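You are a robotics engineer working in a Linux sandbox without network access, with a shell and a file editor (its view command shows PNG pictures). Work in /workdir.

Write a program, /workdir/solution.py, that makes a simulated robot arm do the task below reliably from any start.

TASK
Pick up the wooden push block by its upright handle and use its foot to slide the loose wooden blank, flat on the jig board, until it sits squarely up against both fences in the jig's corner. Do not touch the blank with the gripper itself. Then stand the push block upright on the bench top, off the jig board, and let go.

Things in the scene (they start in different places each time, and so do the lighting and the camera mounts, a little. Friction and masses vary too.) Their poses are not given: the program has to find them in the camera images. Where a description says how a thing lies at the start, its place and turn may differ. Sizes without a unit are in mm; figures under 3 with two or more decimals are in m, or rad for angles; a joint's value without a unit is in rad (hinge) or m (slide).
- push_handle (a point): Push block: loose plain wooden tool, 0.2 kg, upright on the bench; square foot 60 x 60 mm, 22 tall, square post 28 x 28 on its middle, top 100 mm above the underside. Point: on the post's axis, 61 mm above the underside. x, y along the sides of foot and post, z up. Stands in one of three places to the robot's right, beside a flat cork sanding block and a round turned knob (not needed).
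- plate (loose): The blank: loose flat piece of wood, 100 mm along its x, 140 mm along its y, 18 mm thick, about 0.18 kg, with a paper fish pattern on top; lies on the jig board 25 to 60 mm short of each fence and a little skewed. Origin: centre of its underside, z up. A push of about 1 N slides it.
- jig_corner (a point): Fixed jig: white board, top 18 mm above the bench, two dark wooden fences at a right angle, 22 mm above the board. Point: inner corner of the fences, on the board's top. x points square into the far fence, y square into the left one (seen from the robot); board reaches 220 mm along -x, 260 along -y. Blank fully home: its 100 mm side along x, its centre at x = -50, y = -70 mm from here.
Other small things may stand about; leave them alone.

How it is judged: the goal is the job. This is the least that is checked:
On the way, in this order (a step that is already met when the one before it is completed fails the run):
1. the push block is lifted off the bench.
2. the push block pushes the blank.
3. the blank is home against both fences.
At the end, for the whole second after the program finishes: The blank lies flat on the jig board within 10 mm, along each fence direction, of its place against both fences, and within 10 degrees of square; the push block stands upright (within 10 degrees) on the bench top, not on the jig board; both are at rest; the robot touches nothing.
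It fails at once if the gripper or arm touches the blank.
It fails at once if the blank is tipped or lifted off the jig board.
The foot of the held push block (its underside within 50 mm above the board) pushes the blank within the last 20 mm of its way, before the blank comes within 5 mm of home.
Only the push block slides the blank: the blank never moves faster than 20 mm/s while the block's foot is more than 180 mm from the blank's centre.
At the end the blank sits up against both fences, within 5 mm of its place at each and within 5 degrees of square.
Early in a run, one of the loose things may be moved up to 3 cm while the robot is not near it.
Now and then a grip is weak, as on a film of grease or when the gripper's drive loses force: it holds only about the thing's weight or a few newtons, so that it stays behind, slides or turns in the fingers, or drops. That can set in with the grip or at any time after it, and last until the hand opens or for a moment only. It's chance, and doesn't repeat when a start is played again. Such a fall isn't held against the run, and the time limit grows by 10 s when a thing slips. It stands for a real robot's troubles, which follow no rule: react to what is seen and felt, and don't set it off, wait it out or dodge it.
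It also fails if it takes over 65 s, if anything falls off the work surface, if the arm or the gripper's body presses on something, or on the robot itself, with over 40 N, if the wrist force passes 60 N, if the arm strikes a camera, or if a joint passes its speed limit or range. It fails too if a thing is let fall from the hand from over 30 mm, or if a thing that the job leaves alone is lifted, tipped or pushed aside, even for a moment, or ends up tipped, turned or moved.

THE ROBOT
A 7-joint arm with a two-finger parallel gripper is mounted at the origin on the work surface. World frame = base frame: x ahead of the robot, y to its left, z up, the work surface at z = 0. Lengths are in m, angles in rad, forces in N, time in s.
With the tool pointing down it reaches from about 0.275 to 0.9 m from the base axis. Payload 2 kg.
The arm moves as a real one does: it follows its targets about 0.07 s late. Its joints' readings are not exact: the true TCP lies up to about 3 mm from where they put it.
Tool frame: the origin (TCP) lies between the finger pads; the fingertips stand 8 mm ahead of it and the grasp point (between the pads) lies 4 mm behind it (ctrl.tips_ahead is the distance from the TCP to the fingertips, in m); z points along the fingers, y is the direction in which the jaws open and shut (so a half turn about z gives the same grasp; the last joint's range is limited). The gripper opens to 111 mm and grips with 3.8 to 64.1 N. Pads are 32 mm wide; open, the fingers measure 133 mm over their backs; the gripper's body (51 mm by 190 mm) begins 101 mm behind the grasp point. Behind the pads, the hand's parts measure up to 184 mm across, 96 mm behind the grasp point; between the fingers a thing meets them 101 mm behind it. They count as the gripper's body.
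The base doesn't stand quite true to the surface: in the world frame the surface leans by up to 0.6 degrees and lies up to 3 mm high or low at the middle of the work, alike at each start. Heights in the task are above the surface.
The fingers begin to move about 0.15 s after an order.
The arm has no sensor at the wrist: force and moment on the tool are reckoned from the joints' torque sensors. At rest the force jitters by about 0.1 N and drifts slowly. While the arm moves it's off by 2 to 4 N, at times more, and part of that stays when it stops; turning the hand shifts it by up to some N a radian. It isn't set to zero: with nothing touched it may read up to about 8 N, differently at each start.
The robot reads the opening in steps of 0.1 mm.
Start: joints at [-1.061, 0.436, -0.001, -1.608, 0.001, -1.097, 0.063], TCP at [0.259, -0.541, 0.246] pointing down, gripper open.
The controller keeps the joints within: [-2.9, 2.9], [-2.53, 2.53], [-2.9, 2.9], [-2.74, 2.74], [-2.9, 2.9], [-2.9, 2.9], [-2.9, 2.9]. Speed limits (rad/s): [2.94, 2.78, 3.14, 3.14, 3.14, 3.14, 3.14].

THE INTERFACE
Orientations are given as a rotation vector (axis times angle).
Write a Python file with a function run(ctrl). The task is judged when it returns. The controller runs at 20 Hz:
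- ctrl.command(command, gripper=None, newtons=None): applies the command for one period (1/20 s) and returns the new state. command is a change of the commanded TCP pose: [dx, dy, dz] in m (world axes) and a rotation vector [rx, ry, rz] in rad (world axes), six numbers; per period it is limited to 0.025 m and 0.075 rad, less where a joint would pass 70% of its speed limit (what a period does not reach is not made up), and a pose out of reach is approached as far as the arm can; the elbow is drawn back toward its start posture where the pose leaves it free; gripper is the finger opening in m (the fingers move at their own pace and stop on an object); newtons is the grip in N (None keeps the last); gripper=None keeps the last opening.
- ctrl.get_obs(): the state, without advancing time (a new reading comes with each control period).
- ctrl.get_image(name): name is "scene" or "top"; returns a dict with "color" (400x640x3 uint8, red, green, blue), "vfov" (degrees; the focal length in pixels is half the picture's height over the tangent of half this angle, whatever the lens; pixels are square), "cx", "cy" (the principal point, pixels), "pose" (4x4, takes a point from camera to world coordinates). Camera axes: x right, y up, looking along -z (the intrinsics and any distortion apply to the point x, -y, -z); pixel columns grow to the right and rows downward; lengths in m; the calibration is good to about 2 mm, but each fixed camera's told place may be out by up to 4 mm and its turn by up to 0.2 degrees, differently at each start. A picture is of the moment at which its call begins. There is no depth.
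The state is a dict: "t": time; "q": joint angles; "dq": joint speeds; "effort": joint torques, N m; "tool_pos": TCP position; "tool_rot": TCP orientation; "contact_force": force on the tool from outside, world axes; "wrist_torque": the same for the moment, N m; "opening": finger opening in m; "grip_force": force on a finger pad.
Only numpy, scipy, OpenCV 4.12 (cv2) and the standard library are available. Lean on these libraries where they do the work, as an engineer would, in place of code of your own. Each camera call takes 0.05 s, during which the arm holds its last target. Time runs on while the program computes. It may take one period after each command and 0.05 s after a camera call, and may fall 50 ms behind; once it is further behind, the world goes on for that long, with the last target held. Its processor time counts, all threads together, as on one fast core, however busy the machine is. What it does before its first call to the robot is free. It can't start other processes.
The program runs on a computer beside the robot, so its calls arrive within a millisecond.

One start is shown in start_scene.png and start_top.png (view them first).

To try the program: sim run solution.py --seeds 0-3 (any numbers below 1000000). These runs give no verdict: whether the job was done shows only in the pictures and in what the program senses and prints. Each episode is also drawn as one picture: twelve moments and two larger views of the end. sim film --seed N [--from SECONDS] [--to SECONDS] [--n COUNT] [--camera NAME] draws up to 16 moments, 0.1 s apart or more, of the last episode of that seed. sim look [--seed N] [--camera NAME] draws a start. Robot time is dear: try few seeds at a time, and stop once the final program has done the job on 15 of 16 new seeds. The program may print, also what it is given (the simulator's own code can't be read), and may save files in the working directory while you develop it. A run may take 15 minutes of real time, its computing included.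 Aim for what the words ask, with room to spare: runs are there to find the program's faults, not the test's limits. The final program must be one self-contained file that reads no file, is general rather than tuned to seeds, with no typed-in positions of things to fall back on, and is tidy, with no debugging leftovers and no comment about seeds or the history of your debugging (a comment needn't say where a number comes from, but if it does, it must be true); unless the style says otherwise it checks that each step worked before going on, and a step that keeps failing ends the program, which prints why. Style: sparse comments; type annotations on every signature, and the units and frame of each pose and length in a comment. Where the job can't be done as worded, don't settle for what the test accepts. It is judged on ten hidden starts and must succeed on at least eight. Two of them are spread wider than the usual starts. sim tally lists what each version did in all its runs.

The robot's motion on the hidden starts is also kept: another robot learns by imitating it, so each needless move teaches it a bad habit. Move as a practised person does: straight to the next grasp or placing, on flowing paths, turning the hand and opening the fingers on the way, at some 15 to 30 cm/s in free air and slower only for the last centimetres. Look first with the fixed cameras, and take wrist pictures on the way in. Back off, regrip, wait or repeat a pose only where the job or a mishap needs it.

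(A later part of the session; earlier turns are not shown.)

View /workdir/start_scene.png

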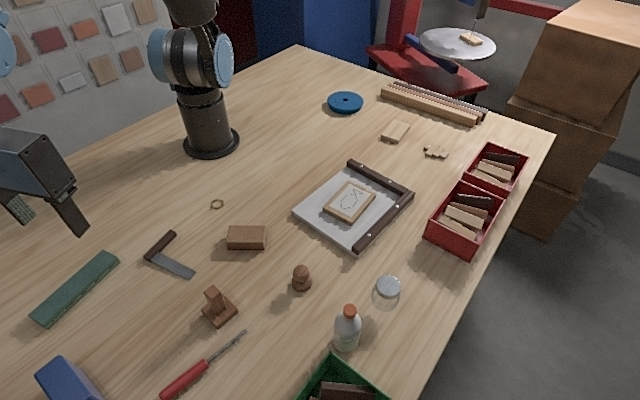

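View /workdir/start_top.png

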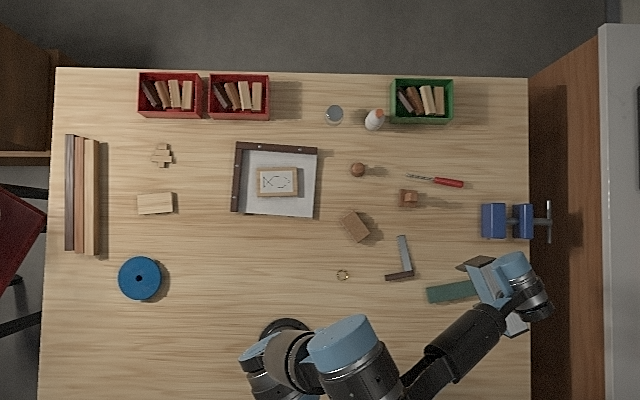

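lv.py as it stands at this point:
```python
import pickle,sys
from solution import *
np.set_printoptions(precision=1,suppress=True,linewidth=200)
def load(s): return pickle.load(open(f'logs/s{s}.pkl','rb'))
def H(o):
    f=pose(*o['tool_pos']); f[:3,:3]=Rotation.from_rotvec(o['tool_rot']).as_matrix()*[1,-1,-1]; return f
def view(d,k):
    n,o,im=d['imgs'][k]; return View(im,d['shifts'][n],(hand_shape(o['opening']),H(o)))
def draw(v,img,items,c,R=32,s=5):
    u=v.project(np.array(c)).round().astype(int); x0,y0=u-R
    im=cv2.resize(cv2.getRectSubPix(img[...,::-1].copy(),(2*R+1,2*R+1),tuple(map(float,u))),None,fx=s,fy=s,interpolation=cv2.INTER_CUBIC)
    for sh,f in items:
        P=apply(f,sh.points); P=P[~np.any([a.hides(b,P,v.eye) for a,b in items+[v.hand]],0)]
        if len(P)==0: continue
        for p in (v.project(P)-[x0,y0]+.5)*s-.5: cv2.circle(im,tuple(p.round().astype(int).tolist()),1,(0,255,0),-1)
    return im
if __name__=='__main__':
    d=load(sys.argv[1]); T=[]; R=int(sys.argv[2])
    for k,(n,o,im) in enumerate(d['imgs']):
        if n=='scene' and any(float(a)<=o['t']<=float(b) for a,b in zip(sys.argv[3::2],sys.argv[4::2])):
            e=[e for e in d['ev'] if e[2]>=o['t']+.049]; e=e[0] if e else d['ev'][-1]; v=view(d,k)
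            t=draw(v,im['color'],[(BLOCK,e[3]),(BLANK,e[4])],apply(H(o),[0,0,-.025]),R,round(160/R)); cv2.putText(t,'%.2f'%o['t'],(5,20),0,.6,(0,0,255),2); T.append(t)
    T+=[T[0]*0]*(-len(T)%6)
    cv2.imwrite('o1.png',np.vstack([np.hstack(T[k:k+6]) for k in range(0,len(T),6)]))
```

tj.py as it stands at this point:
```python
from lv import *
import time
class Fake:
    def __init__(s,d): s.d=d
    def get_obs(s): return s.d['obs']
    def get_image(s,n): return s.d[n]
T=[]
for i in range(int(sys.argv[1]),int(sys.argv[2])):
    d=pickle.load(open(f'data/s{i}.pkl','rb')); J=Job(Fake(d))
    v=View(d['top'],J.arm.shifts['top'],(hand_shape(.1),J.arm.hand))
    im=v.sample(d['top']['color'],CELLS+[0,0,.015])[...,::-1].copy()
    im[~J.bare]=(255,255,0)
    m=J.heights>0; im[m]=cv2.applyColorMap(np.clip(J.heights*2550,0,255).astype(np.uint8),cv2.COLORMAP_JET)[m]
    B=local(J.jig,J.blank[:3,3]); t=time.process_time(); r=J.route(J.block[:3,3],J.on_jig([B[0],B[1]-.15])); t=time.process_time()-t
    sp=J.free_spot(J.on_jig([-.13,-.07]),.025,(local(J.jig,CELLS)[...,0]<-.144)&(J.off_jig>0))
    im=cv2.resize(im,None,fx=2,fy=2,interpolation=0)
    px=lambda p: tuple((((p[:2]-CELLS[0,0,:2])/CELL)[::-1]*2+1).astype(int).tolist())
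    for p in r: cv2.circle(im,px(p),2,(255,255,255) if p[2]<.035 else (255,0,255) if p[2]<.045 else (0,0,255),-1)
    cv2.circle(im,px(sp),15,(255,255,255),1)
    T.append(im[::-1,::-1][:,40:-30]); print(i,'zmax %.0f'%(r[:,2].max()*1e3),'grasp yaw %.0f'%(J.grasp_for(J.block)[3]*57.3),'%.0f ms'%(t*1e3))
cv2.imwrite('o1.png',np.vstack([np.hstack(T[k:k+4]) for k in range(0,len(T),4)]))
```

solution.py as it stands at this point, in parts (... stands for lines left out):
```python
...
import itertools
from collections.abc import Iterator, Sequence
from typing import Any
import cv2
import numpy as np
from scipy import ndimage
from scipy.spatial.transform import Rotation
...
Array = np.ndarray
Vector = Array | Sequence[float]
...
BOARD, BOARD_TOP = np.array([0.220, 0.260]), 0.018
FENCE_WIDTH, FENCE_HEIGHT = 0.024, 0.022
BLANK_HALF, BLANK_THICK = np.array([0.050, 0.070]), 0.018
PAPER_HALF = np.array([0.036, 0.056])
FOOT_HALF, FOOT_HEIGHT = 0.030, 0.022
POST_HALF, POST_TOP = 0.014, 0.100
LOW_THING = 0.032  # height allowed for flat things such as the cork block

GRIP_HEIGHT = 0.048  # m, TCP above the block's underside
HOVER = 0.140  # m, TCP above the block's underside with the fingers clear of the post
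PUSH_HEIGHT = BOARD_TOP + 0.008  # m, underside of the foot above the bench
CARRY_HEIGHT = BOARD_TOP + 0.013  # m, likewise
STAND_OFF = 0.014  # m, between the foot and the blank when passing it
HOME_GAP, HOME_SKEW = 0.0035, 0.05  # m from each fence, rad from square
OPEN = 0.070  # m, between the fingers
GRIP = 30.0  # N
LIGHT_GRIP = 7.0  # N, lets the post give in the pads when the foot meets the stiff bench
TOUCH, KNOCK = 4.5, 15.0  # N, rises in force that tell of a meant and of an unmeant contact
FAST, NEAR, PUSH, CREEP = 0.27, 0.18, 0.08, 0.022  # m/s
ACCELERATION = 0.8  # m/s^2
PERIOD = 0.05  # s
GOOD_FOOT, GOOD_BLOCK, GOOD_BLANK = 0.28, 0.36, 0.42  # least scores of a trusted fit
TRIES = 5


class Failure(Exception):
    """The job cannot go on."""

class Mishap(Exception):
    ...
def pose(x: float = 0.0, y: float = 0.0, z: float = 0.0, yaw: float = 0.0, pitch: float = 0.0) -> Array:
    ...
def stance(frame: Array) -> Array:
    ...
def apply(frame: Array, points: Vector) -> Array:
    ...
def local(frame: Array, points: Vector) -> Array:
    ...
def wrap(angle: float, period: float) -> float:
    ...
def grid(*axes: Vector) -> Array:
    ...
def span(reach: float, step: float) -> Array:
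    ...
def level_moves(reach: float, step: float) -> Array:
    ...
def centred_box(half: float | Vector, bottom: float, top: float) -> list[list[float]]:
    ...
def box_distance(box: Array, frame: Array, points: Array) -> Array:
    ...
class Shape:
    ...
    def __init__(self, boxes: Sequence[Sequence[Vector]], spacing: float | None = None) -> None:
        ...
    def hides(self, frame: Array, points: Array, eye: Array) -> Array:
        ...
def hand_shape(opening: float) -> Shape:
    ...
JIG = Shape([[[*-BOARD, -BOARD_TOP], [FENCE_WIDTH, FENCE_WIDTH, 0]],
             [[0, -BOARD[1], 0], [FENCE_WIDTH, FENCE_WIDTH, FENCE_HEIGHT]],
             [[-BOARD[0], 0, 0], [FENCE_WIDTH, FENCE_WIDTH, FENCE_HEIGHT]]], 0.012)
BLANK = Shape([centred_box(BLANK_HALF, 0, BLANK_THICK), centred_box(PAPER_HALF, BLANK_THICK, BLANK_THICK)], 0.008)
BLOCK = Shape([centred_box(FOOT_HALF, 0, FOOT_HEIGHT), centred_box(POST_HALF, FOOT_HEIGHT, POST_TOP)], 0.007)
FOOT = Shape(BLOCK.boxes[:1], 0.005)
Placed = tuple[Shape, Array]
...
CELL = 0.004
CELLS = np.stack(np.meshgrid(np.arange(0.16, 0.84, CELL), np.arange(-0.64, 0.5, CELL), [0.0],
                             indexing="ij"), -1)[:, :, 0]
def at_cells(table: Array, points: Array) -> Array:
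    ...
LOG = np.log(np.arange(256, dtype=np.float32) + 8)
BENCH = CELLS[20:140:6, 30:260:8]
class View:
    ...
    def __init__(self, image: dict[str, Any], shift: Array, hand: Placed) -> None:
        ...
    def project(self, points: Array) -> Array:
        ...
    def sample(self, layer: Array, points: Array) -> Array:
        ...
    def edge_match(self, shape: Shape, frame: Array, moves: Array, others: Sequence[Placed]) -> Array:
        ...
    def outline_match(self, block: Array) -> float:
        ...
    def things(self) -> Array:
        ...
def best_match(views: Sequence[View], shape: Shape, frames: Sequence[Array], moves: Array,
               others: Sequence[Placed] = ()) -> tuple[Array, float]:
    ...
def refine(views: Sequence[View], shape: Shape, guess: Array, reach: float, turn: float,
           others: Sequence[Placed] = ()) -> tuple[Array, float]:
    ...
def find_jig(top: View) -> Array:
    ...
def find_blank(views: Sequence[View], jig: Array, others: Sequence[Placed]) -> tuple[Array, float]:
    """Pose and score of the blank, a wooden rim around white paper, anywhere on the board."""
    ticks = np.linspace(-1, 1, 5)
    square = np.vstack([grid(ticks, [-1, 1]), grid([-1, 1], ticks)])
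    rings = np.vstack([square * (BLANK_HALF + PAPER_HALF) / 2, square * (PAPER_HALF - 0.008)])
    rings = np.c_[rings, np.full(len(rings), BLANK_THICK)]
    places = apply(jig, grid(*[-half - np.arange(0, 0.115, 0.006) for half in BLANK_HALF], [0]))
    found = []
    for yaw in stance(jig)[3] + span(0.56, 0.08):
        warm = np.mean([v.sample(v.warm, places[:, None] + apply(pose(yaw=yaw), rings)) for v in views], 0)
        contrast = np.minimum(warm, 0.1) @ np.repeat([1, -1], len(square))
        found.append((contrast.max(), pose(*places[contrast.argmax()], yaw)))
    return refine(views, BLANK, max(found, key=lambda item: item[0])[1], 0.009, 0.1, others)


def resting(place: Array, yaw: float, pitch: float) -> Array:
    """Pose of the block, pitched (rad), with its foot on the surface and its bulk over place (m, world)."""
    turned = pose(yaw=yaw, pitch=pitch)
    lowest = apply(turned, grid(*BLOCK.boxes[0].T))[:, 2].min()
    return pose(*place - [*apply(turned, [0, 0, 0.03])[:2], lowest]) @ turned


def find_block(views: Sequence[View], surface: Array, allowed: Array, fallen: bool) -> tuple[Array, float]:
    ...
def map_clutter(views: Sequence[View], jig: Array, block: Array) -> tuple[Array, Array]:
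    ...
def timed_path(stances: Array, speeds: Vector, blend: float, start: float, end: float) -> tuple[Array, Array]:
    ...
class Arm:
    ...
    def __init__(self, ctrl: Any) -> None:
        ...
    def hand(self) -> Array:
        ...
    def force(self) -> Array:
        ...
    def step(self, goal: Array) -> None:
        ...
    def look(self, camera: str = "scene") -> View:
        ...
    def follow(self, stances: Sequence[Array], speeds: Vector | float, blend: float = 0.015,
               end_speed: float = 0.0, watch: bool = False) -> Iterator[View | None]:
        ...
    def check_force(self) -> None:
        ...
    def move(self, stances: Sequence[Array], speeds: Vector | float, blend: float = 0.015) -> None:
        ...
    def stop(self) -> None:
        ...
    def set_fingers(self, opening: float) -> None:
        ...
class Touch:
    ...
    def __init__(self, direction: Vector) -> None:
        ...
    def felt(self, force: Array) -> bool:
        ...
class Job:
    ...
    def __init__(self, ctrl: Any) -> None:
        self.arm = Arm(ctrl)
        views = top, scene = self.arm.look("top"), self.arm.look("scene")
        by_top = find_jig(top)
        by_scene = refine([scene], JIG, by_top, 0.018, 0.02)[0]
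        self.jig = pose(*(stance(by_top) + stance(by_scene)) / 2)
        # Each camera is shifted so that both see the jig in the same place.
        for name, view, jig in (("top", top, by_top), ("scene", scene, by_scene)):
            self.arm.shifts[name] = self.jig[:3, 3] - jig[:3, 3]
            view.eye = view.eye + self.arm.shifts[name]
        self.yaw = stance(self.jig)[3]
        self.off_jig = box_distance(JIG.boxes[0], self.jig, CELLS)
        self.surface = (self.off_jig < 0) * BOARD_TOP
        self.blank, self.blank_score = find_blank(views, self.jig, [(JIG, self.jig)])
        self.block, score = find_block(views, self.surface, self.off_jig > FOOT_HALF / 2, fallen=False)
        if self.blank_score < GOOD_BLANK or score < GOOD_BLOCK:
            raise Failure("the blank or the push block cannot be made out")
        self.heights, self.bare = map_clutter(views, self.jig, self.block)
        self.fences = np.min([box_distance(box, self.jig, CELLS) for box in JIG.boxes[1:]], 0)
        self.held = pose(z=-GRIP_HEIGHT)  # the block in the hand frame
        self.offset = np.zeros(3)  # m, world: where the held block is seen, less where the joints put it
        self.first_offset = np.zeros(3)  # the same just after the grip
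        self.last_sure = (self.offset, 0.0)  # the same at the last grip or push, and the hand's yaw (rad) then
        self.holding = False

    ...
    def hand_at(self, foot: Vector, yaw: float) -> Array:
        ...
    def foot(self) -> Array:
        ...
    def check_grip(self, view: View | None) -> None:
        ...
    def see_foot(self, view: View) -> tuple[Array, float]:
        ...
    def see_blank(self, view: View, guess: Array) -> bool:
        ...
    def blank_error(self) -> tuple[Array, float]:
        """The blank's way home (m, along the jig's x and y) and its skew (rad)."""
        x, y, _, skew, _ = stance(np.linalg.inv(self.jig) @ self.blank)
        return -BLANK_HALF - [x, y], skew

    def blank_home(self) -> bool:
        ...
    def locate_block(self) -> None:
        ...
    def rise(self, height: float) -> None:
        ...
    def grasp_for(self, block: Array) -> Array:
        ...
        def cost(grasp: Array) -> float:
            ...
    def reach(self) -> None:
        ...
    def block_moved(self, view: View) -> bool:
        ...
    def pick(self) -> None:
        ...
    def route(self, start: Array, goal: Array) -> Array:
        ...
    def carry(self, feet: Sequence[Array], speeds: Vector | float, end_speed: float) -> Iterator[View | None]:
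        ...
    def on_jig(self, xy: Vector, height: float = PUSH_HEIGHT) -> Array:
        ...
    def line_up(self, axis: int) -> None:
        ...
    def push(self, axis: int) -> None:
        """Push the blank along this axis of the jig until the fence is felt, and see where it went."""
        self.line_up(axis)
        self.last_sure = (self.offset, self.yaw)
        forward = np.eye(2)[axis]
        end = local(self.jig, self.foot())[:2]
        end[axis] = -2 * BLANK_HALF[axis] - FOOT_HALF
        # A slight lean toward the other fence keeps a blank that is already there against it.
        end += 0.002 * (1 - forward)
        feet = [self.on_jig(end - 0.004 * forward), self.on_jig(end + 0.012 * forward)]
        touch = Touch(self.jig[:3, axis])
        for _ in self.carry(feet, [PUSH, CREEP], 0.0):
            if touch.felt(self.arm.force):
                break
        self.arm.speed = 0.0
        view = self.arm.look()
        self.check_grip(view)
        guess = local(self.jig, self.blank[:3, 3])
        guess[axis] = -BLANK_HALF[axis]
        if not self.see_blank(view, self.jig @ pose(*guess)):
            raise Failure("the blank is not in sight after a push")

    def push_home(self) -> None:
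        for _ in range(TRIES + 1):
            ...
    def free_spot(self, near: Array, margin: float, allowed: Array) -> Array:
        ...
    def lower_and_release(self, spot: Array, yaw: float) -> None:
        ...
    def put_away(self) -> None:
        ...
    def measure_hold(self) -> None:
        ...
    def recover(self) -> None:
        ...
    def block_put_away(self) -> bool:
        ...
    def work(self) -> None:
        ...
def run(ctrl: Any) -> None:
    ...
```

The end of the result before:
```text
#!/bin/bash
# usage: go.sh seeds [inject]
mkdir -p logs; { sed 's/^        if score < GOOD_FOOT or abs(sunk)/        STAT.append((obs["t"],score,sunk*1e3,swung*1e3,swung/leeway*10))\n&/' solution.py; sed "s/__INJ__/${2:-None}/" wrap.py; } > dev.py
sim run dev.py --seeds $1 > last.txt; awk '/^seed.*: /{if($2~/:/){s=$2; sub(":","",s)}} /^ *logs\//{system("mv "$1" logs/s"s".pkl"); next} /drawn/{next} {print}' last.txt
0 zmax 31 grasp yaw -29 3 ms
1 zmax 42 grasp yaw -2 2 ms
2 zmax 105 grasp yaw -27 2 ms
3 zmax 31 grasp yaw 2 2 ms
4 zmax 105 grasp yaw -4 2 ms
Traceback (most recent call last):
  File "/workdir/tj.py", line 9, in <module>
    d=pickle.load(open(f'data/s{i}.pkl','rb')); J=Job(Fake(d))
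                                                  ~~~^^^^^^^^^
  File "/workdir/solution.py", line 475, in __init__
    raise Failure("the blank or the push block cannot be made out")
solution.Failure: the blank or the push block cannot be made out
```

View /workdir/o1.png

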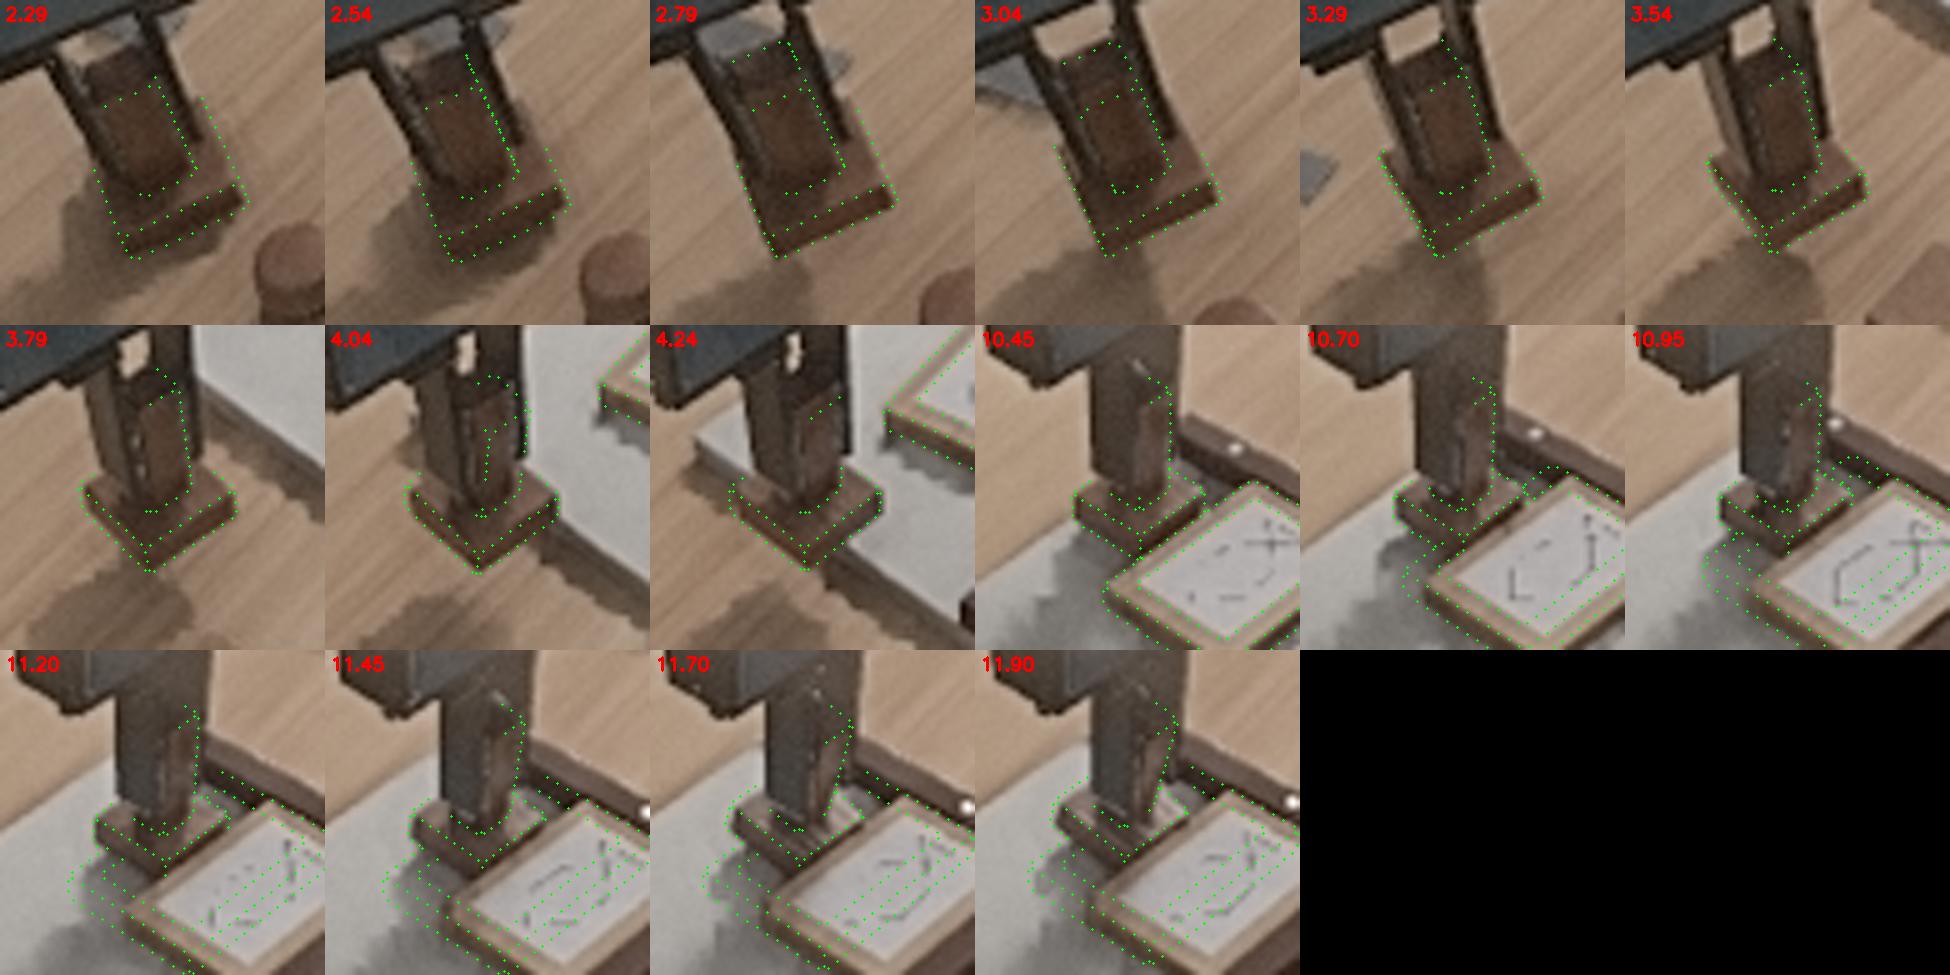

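```bash
cd /workdir; cat > t5.py <<'E'
from lv import *
import time
mm=lambda f: stance(f)[[0,1,3]]*[1e3,1e3,57.3]
for i in range(int(sys.argv[1]),int(sys.argv[2])):
  d=pickle.load(open(f'data/s{i}.pkl','rb'))
  for sfx in ('','2'):
    V=[View(d[n+sfx],np.zeros(3),(hand_shape(.11),H(d['obs']))) for n in ('top','scene')]
    a=find_jig(V[0]); b,sb=refine(V[1:],JIG,a,.018,.02); jig=pose(*(stance(a)+stance(b))/2)
    for v,j in zip(V,(a,b)): v.eye=v.eye+jig[:3,3]-j[:3,3]
    off=box_distance(JIG.boxes[0],jig,CELLS)
    bl,s=find_blank(V,jig,[(JIG,jig)]); b1,s1=find_blank(V[1:],jig,[(JIG,jig)]); bk,sk=find_block(V,(off<0)*BOARD_TOP,off>.015,False)
    print(i,mm(b)-mm(a),'%.2f'%sb,mm(np.linalg.inv(jig)@bl),mm(b1)-mm(bl),'%.2f %.2f'%(s,s1),mm(bk),'%.2f'%sk)
E
python3 t5.py 0 16
```

```text
0 [-8.3  1.  -0.3] 0.67 [-83.6 -97.8   6.6] [ 1.5 -0.5  0.2] 0.66 0.66 [ 534.  -136.7   61.3] 0.53
0 [-8.7  0.  -0.2] 0.66 [-83.4 -97.4   6.6] [1.5 0.2 0.2] 0.66 0.66 [ 534.  -136.3   62.2] 0.53
1 [  2.7 -10.7   0.1] 0.74 [ -96.7 -113.9   -2.9] [ 0.7  0.3 -0.4] 0.58 0.58 [ 569.  -346.    -1.7] 0.49
1 [  2.7 -10.    0. ] 0.74 [ -96.9 -114.5   -2.9] [ 0.7  0.3 -0.4] 0.58 0.58 [ 568.3 -345.7   -5.1] 0.49
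2 [-6.3  5.3  0. ] 0.70 [ -90.2 -103.2  -12.4] [ 0.9 -3.2  0.7] 0.57 0.61 [ 500.7 -369.7   63.3] 0.55
2 [-5.7  4.7 -0.2] 0.71 [ -89.9 -103.4  -12.4] [ 0.3 -3.  -0.1] 0.58 0.61 [ 501.  -369.7   63.3] 0.55
3 [-1.3 -0.3  0.3] 0.73 [-105.8 -113.9   -9.8] [ 2.6 26.3  0.4] 0.60 0.43 [ 477.  -312.     1.7] 0.53
3 [-2.   0.3  0.6] 0.73 [-105.7 -113.6   -9.5] [ 2.9 26.   0.2] 0.60 0.43 [ 477.3 -310.7    3.4] 0.52
4 [-3.   3.7  0.7] 0.67 [ -88.7 -116.5   -8.8] [ 1.  -0.7  0. ] 0.65 0.66 [ 509.3 -435.7   -4.2] 0.54
4 [-3.   3.3  0.7] 0.67 [ -89.1 -116.3   -8.8] [ 1.3 -0.7  0.4] 0.65 0.66 [ 509.7 -435.7   -4.2] 0.54
5 [ 1.3 -4.7  0.1] 0.69 [-98.2 -80.1 -11.9] [-4.7 -7.   2.4] 0.38 0.44 [ 458.  -302.    68.4] 0.52
5 [ 1.7 -4.3  0.1] 0.70 [-106.1 -116.9  -13. ] [ 8.8 28.1  0.1] 0.64 0.44 [ 458.  -302.    69.2] 0.53
6 [2.  3.3 0.6] 0.65 [ -76.4 -106.1   -5.1] [-80.6  38.2   5.1] 0.54 0.28 [ 440.3 -289.    29.5] 0.53
6 [1.7 3.7 0.7] 0.65 [ -76.4 -106.1   -6.2] [-80.2  38.2   6.2] 0.54 0.28 [ 440.  -288.7   28.7] 0.53
7 [ 0.3  2.7 -0.1] 0.68 [-99.8 -99.2   8.8] [ 1.  -0.7  0.7] 0.67 0.67 [ 412.7 -373.3   65.8] 0.53
7 [ 1.   1.  -0.4] 0.68 [-100.1  -99.3    9.2] [0.3 1.3 0. ] 0.67 0.67 [ 413.7 -373.7   65.8] 0.52
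8 [ 6.  -6.3  0. ] 0.61 [ -79.8 -114.3   -3.1] [ 0.2  0.4 -0. ] 0.56 0.57 [ 487.  -165.    73.7] 0.46
8 [ 6.  -6.3  0. ] 0.61 [ -79.5 -114.4   -3.1] [-89.3  28.7   0.4] 0.56 0.27 [ 487. -165.   72.] 0.47
9 [-5.3 -0.7 -0.3] 0.70 [-84.6 -95.9  11.8] [-1.7  1.3 -0.2] 0.65 0.62 [ 466.3 -332.7   52. ] 0.55
9 [-5.   0.  -0.4] 0.70 [-84.9 -95.8  11.8] [-1.7  0.7 -0.6] 0.64 0.61 [ 466.  -332.7   52. ] 0.55
10 [ 2.   5.3 -0.2] 0.64 [ -92.  -124.    10.3] [-0.4 -1.6  0. ] 0.53 0.55 [ 495.3 -307.7   65.8] 0.43
10 [1.7 5.7 0. ] 0.64 [ -92.  -124.    10.6] [-0.1 -1.6  0. ] 0.53 0.56 [ 495.3 -307.7   65.8] 0.44
11 [ 2.  -1.   0.4] 0.70 [-105.3  -97.6  -10.6] [-0.3 -1.7 -0.4] 0.63 0.65 [ 496.7 -219.3   -1.7] 0.57
11 [ 2.7 -1.   0.4] 0.70 [-105.6  -97.6  -11. ] [ 0.3 -1.7  0.4] 0.63 0.65 [ 496.7 -219.3   -1.7] 0.58
12 [ 4.  -4.7 -0.1] 0.61 [ -94.8 -121.1  -11.4] [ 0.  -1.3  0. ] 0.61 0.58 [ 420.  -341.3    0.8] 0.52
12 [ 4.  -4.7 -0.1] 0.61 [ -94.5 -120.7  -11.4] [-0.4 -1.3  0. ] 0.62 0.58 [ 420.  -341.7    0.8] 0.52
13 [-2.  -2.3  0. ] 0.68 [-105.8  -96.5  -14.1] [-1.3 -1.3  0.7] 0.60 0.62 [ 631.3 -296.3   17.2] 0.48
13 [-2.  -2.7  0. ] 0.68 [-105.7  -96.8  -14.5] [-1.3 -0.7  1. ] 0.60 0.62 [ 629.7 -295.3   17.2] 0.48
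14 [ 0.3  1.3 -0.4] 0.65 [ -86.2 -109.3    6. ] [ 1. -3.  0.] 0.61 0.54 [ 399.7 -188.    52.9] 0.55
14 [ 1.   0.3 -0.7] 0.65 [ -86.  -110.3    6. ] [ 0.  -1.7 -0.4] 0.61 0.54 [ 399.3 -188.    52. ] 0.57
15 [ 1.7 -2.3  1. ] 0.68 [ -89.2 -124.4   -4.9] [-0.2 -1.5  0.6] 0.63 0.66 [ 445.3 -450.    10.4] 0.49
15 [ 3.7 -4.   0.5] 0.68 [ -88.3 -124.5   -4.9] [-1.3 -0.5  0.6] 0.64 0.66 [ 445.7 -450.    11.3] 0.48
```

```bash
cd /workdir; python3 - <<'E'
s=open('solution.py').read()
def rep(a,b):
    global s
    assert s.count(a)==1,(s.count(a),a); s=s.replace(a,b)
a=s.index("    ticks = np.linspace(-1, 1, 5)"); b=s.index("def resting")
s=s[:a]+'''    ticks = np.linspace(-0.8, 0.8, 4)
    sides = np.vstack([grid([-1, 1], ticks), grid([-1, 1], ticks)[:, ::-1]])
    rings = np.vstack([sides * (BLANK_HALF + PAPER_HALF) / 2, sides * (PAPER_HALF - 0.008)])
    rings = np.c_[rings, np.full(len(rings), BLANK_THICK)]
    gaps = np.arange(0, 0.115, 0.005)
    places = apply(jig, grid(*[-half - gaps for half in BLANK_HALF], [0]))
    yaws = stance(jig)[3] + span(0.56, 0.08)
    contrast = []
    for yaw in yaws:
        warm = np.mean([v.sample(v.warm, places[:, None] + apply(pose(yaw=yaw), rings)) for v in views], 0)
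        rim, paper = np.moveaxis(warm.reshape(len(places), 2, 4, -1).mean(-1), 1, 0)
        contrast.append(((rim - paper).min(1) + (rim - paper).mean(1)).reshape(len(gaps), -1))
    contrast = np.array(contrast)
    peaks = np.flatnonzero(contrast == ndimage.maximum_filter(contrast, 5))
    fits = []
    for peak in peaks[np.argsort(-contrast.flat[peaks])[:3]]:
        guess = pose(*places[peak % len(places)], yaws[peak // len(places)])
        frames = [guess @ pose(yaw=yaw) for yaw in span(0.06, 0.06)]
        fits.append(best_match(views, BLANK, frames, level_moves(0.009, 0.003), others))
    return refine(views, BLANK, max(fits, key=lambda fit: fit[1])[0], 0.003, 0.06, others)


'''+s[b:]
rep("0.28, 0.36, 0.42","0.28, 0.36, 0.44")
rep("0.0035, 0.05","0.003, 0.05")
rep("return -BLANK_HALF - [x, y], skew","return -BLANK_HALF - [x, y] - self.gap_bias, skew")
rep("""        self.held = pose(z=-GRIP_HEIGHT)  #""","""        self.gap_bias = np.zeros(2)  # m, jig frame: the gaps that are seen with the blank at the fences
        self.held = pose(z=-GRIP_HEIGHT)  #""")
rep("""        for _ in self.carry(feet, [PUSH, CREEP], 0.0):
            if touch.felt(self.arm.force):
                break
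""","""        felt = any(touch.felt(self.arm.force) for _ in self.carry(feet, [PUSH, CREEP], 0.0))
""")
rep("""            raise Failure("the blank is not in sight after a push")
""","""            raise Failure("the blank is not in sight after a push")
        if felt:
            self.gap_bias[axis] = np.clip(self.gap_bias[axis] + self.blank_error()[0][axis], 0, 0.002)
""")
open('solution.py','w').write(s)
E
python3 t5.py 0 16 | cut -c1-100; python3 tj.py 0 16
```

View /workdir/o1.png

```text
0 [-8.3  1.  -0.3] 0.67 [-83.6 -98.1   6.5] [1.3 0.  0.5] 0.66 0.66 [ 534.  -136.7   61.3] 0.53
0 [-8.7  0.  -0.2] 0.66 [-83.4 -97.4   6.5] [1.7 0.  0.5] 0.66 0.66 [ 534.  -136.3   62.2] 0.53
1 [  2.7 -10.7   0.1] 0.74 [ -96.6 -113.7   -3. ] [ 0.7  0.2 -0.2] 0.58 0.58 [ 569.  -346.    -1.7] 
1 [  2.7 -10.    0. ] 0.74 [ -96.9 -114.7   -2.6] [ 0.7  0.6 -0.5] 0.58 0.58 [ 568.3 -345.7   -5.1] 
2 [-6.3  5.3  0. ] 0.70 [ -90.3 -103.4  -12.3] [ 0.8 -2.9  0.1] 0.57 0.61 [ 500.7 -369.7   63.3] 0.5
2 [-5.7  4.7 -0.2] 0.71 [ -89.9 -103.6  -12.3] [ 0.5 -2.9  0.1] 0.58 0.61 [ 501.  -369.7   63.3] 0.5
3 [-1.3 -0.3  0.3] 0.73 [-105.9 -113.6   -9.5] [ 0.2  0.  -0.1] 0.60 0.61 [ 477.  -312.     1.7] 0.5
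3 [-2.   0.3  0.6] 0.73 [-105.6 -113.6   -9.5] [0.2 0.  0.3] 0.60 0.61 [ 477.3 -310.7    3.4] 0.52
4 [-3.   3.7  0.7] 0.67 [ -88.7 -116.6   -8.8] [ 0.9 -0.4  0.1] 0.65 0.66 [ 509.3 -435.7   -4.2] 0.5
4 [-3.   3.3  0.7] 0.67 [ -89.2 -116.1   -8.8] [ 1.2 -1.1  0.4] 0.65 0.66 [ 509.7 -435.7   -4.2] 0.5
5 [ 1.3 -4.7  0.1] 0.69 [-106.1 -116.1  -12.7] [-0.7 -0.7 -0.3] 0.64 0.62 [ 458.  -302.    68.4] 0.5
5 [ 1.7 -4.3  0.1] 0.70 [-106.  -117.1  -13. ] [-0.7 -0.3  0.8] 0.64 0.62 [ 458.  -302.    69.2] 0.5
6 [2.  3.3 0.6] 0.65 [ -76.6 -106.1   -4.9] [ 0.7 -1.   0.1] 0.54 0.53 [ 440.3 -289.    29.5] 0.53
6 [1.7 3.7 0.7] 0.65 [ -76.6 -106.1   -4.9] [ 1.  -1.3  0.1] 0.54 0.53 [ 440.  -288.7   28.7] 0.53
7 [ 0.3  2.7 -0.1] 0.68 [-99.8 -99.3   8.8] [0.3 0.  0. ] 0.67 0.67 [ 412.7 -373.3   65.8] 0.53
7 [ 1.   1.  -0.4] 0.68 [-100.1  -99.3    9.2] [0.3 1.3 0. ] 0.67 0.67 [ 413.7 -373.7   65.8] 0.52
8 [ 6.  -6.3  0. ] 0.61 [ -79.5 -114.3   -3.1] [0.  0.3 0. ] 0.56 0.57 [ 487.  -165.    73.7] 0.46
8 [ 6.  -6.3  0. ] 0.61 [ -79.5 -114.3   -3.1] [-0.   0.4 -0.1] 0.56 0.57 [ 487. -165.   72.] 0.47
9 [-5.3 -0.7 -0.3] 0.70 [-84.7 -95.7  11.8] [-1.4  0.9  0. ] 0.65 0.62 [ 466.3 -332.7   52. ] 0.55
9 [-5.   0.  -0.4] 0.70 [-85.1 -95.6  11.8] [-1.4  0.2  0.2] 0.64 0.61 [ 466.  -332.7   52. ] 0.55
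10 [ 2.   5.3 -0.2] 0.64 [ -91.9 -124.    10.3] [-0.6 -1.3  0. ] 0.53 0.55 [ 495.3 -307.7   65.8] 0.
10 [1.7 5.7 0. ] 0.64 [ -91.9 -124.    10.6] [-0.2 -1.6 -0.4] 0.53 0.55 [ 495.3 -307.7   65.8] 0.44
11 [ 2.  -1.   0.4] 0.70 [-105.9  -97.8  -11. ] [ 0.3 -1.7  0.4] 0.63 0.65 [ 496.7 -219.3   -1.7] 0.
11 [ 2.7 -1.   0.4] 0.70 [-105.6  -97.7  -10.6] [ 0.  -1.7  0. ] 0.63 0.65 [ 496.7 -219.3   -1.7] 0.
12 [ 4.  -4.7 -0.1] 0.61 [ -94.8 -121.   -11.5] [ 0.2 -1.3  0. ] 0.62 0.58 [ 420.  -341.3    0.8] 0.
12 [ 4.  -4.7 -0.1] 0.61 [ -94.5 -120.9  -11.2] [-0.1 -1.3 -0.4] 0.62 0.58 [ 420.  -341.7    0.8] 0.
13 [-2.  -2.3  0. ] 0.68 [-105.7  -96.7  -14.1] [-1.7 -1.3  0.7] 0.60 0.62 [ 631.3 -296.3   17.2] 0.
13 [-2.  -2.7  0. ] 0.68 [-105.7  -96.7  -14.1] [-1.3 -1.   0.7] 0.60 0.62 [ 629.7 -295.3   17.2] 0.
14 [ 0.3  1.3 -0.4] 0.65 [ -86.3 -109.4    6.1] [ 0.9 -2.6 -0.1] 0.61 0.54 [ 399.7 -188.    52.9] 0.
14 [ 1.   0.3 -0.7] 0.65 [ -86.1 -110.5    6. ] [ 0.3 -1.6  0. ] 0.61 0.54 [ 399.3 -188.    52. ] 0.
15 [ 1.7 -2.3  1. ] 0.68 [ -89.1 -124.4   -4.6] [ 0.1 -1.3  0.4] 0.63 0.66 [ 445.3 -450.    10.4] 0.
15 [ 3.7 -4.   0.5] 0.68 [ -88.1 -124.6   -4.9] [-1.5 -0.9  0.7] 0.64 0.66 [ 445.7 -450.    11.3] 0.
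0 zmax 31 grasp yaw -29 3 ms
1 zmax 42 grasp yaw -2 2 ms
2 zmax 105 grasp yaw -27 2 ms
3 zmax 31 grasp yaw 2 2 ms
4 zmax 105 grasp yaw -4 2 ms
5 zmax 105 grasp yaw -22 2 ms
6 zmax 31 grasp yaw -60 2 ms
7 zmax 42 grasp yaw -24 2 ms
8 zmax 42 grasp yaw -16 2 ms
9 zmax 90 grasp yaw -38 2 ms
10 zmax 60 grasp yaw -24 2 ms
11 zmax 60 grasp yaw -92 2 ms
12 zmax 135 grasp yaw -89 3 ms
13 zmax 31 grasp yaw -73 2 ms
14 zmax 31 grasp yaw -37 2 ms
15 zmax 42 grasp yaw -80 2 ms
```

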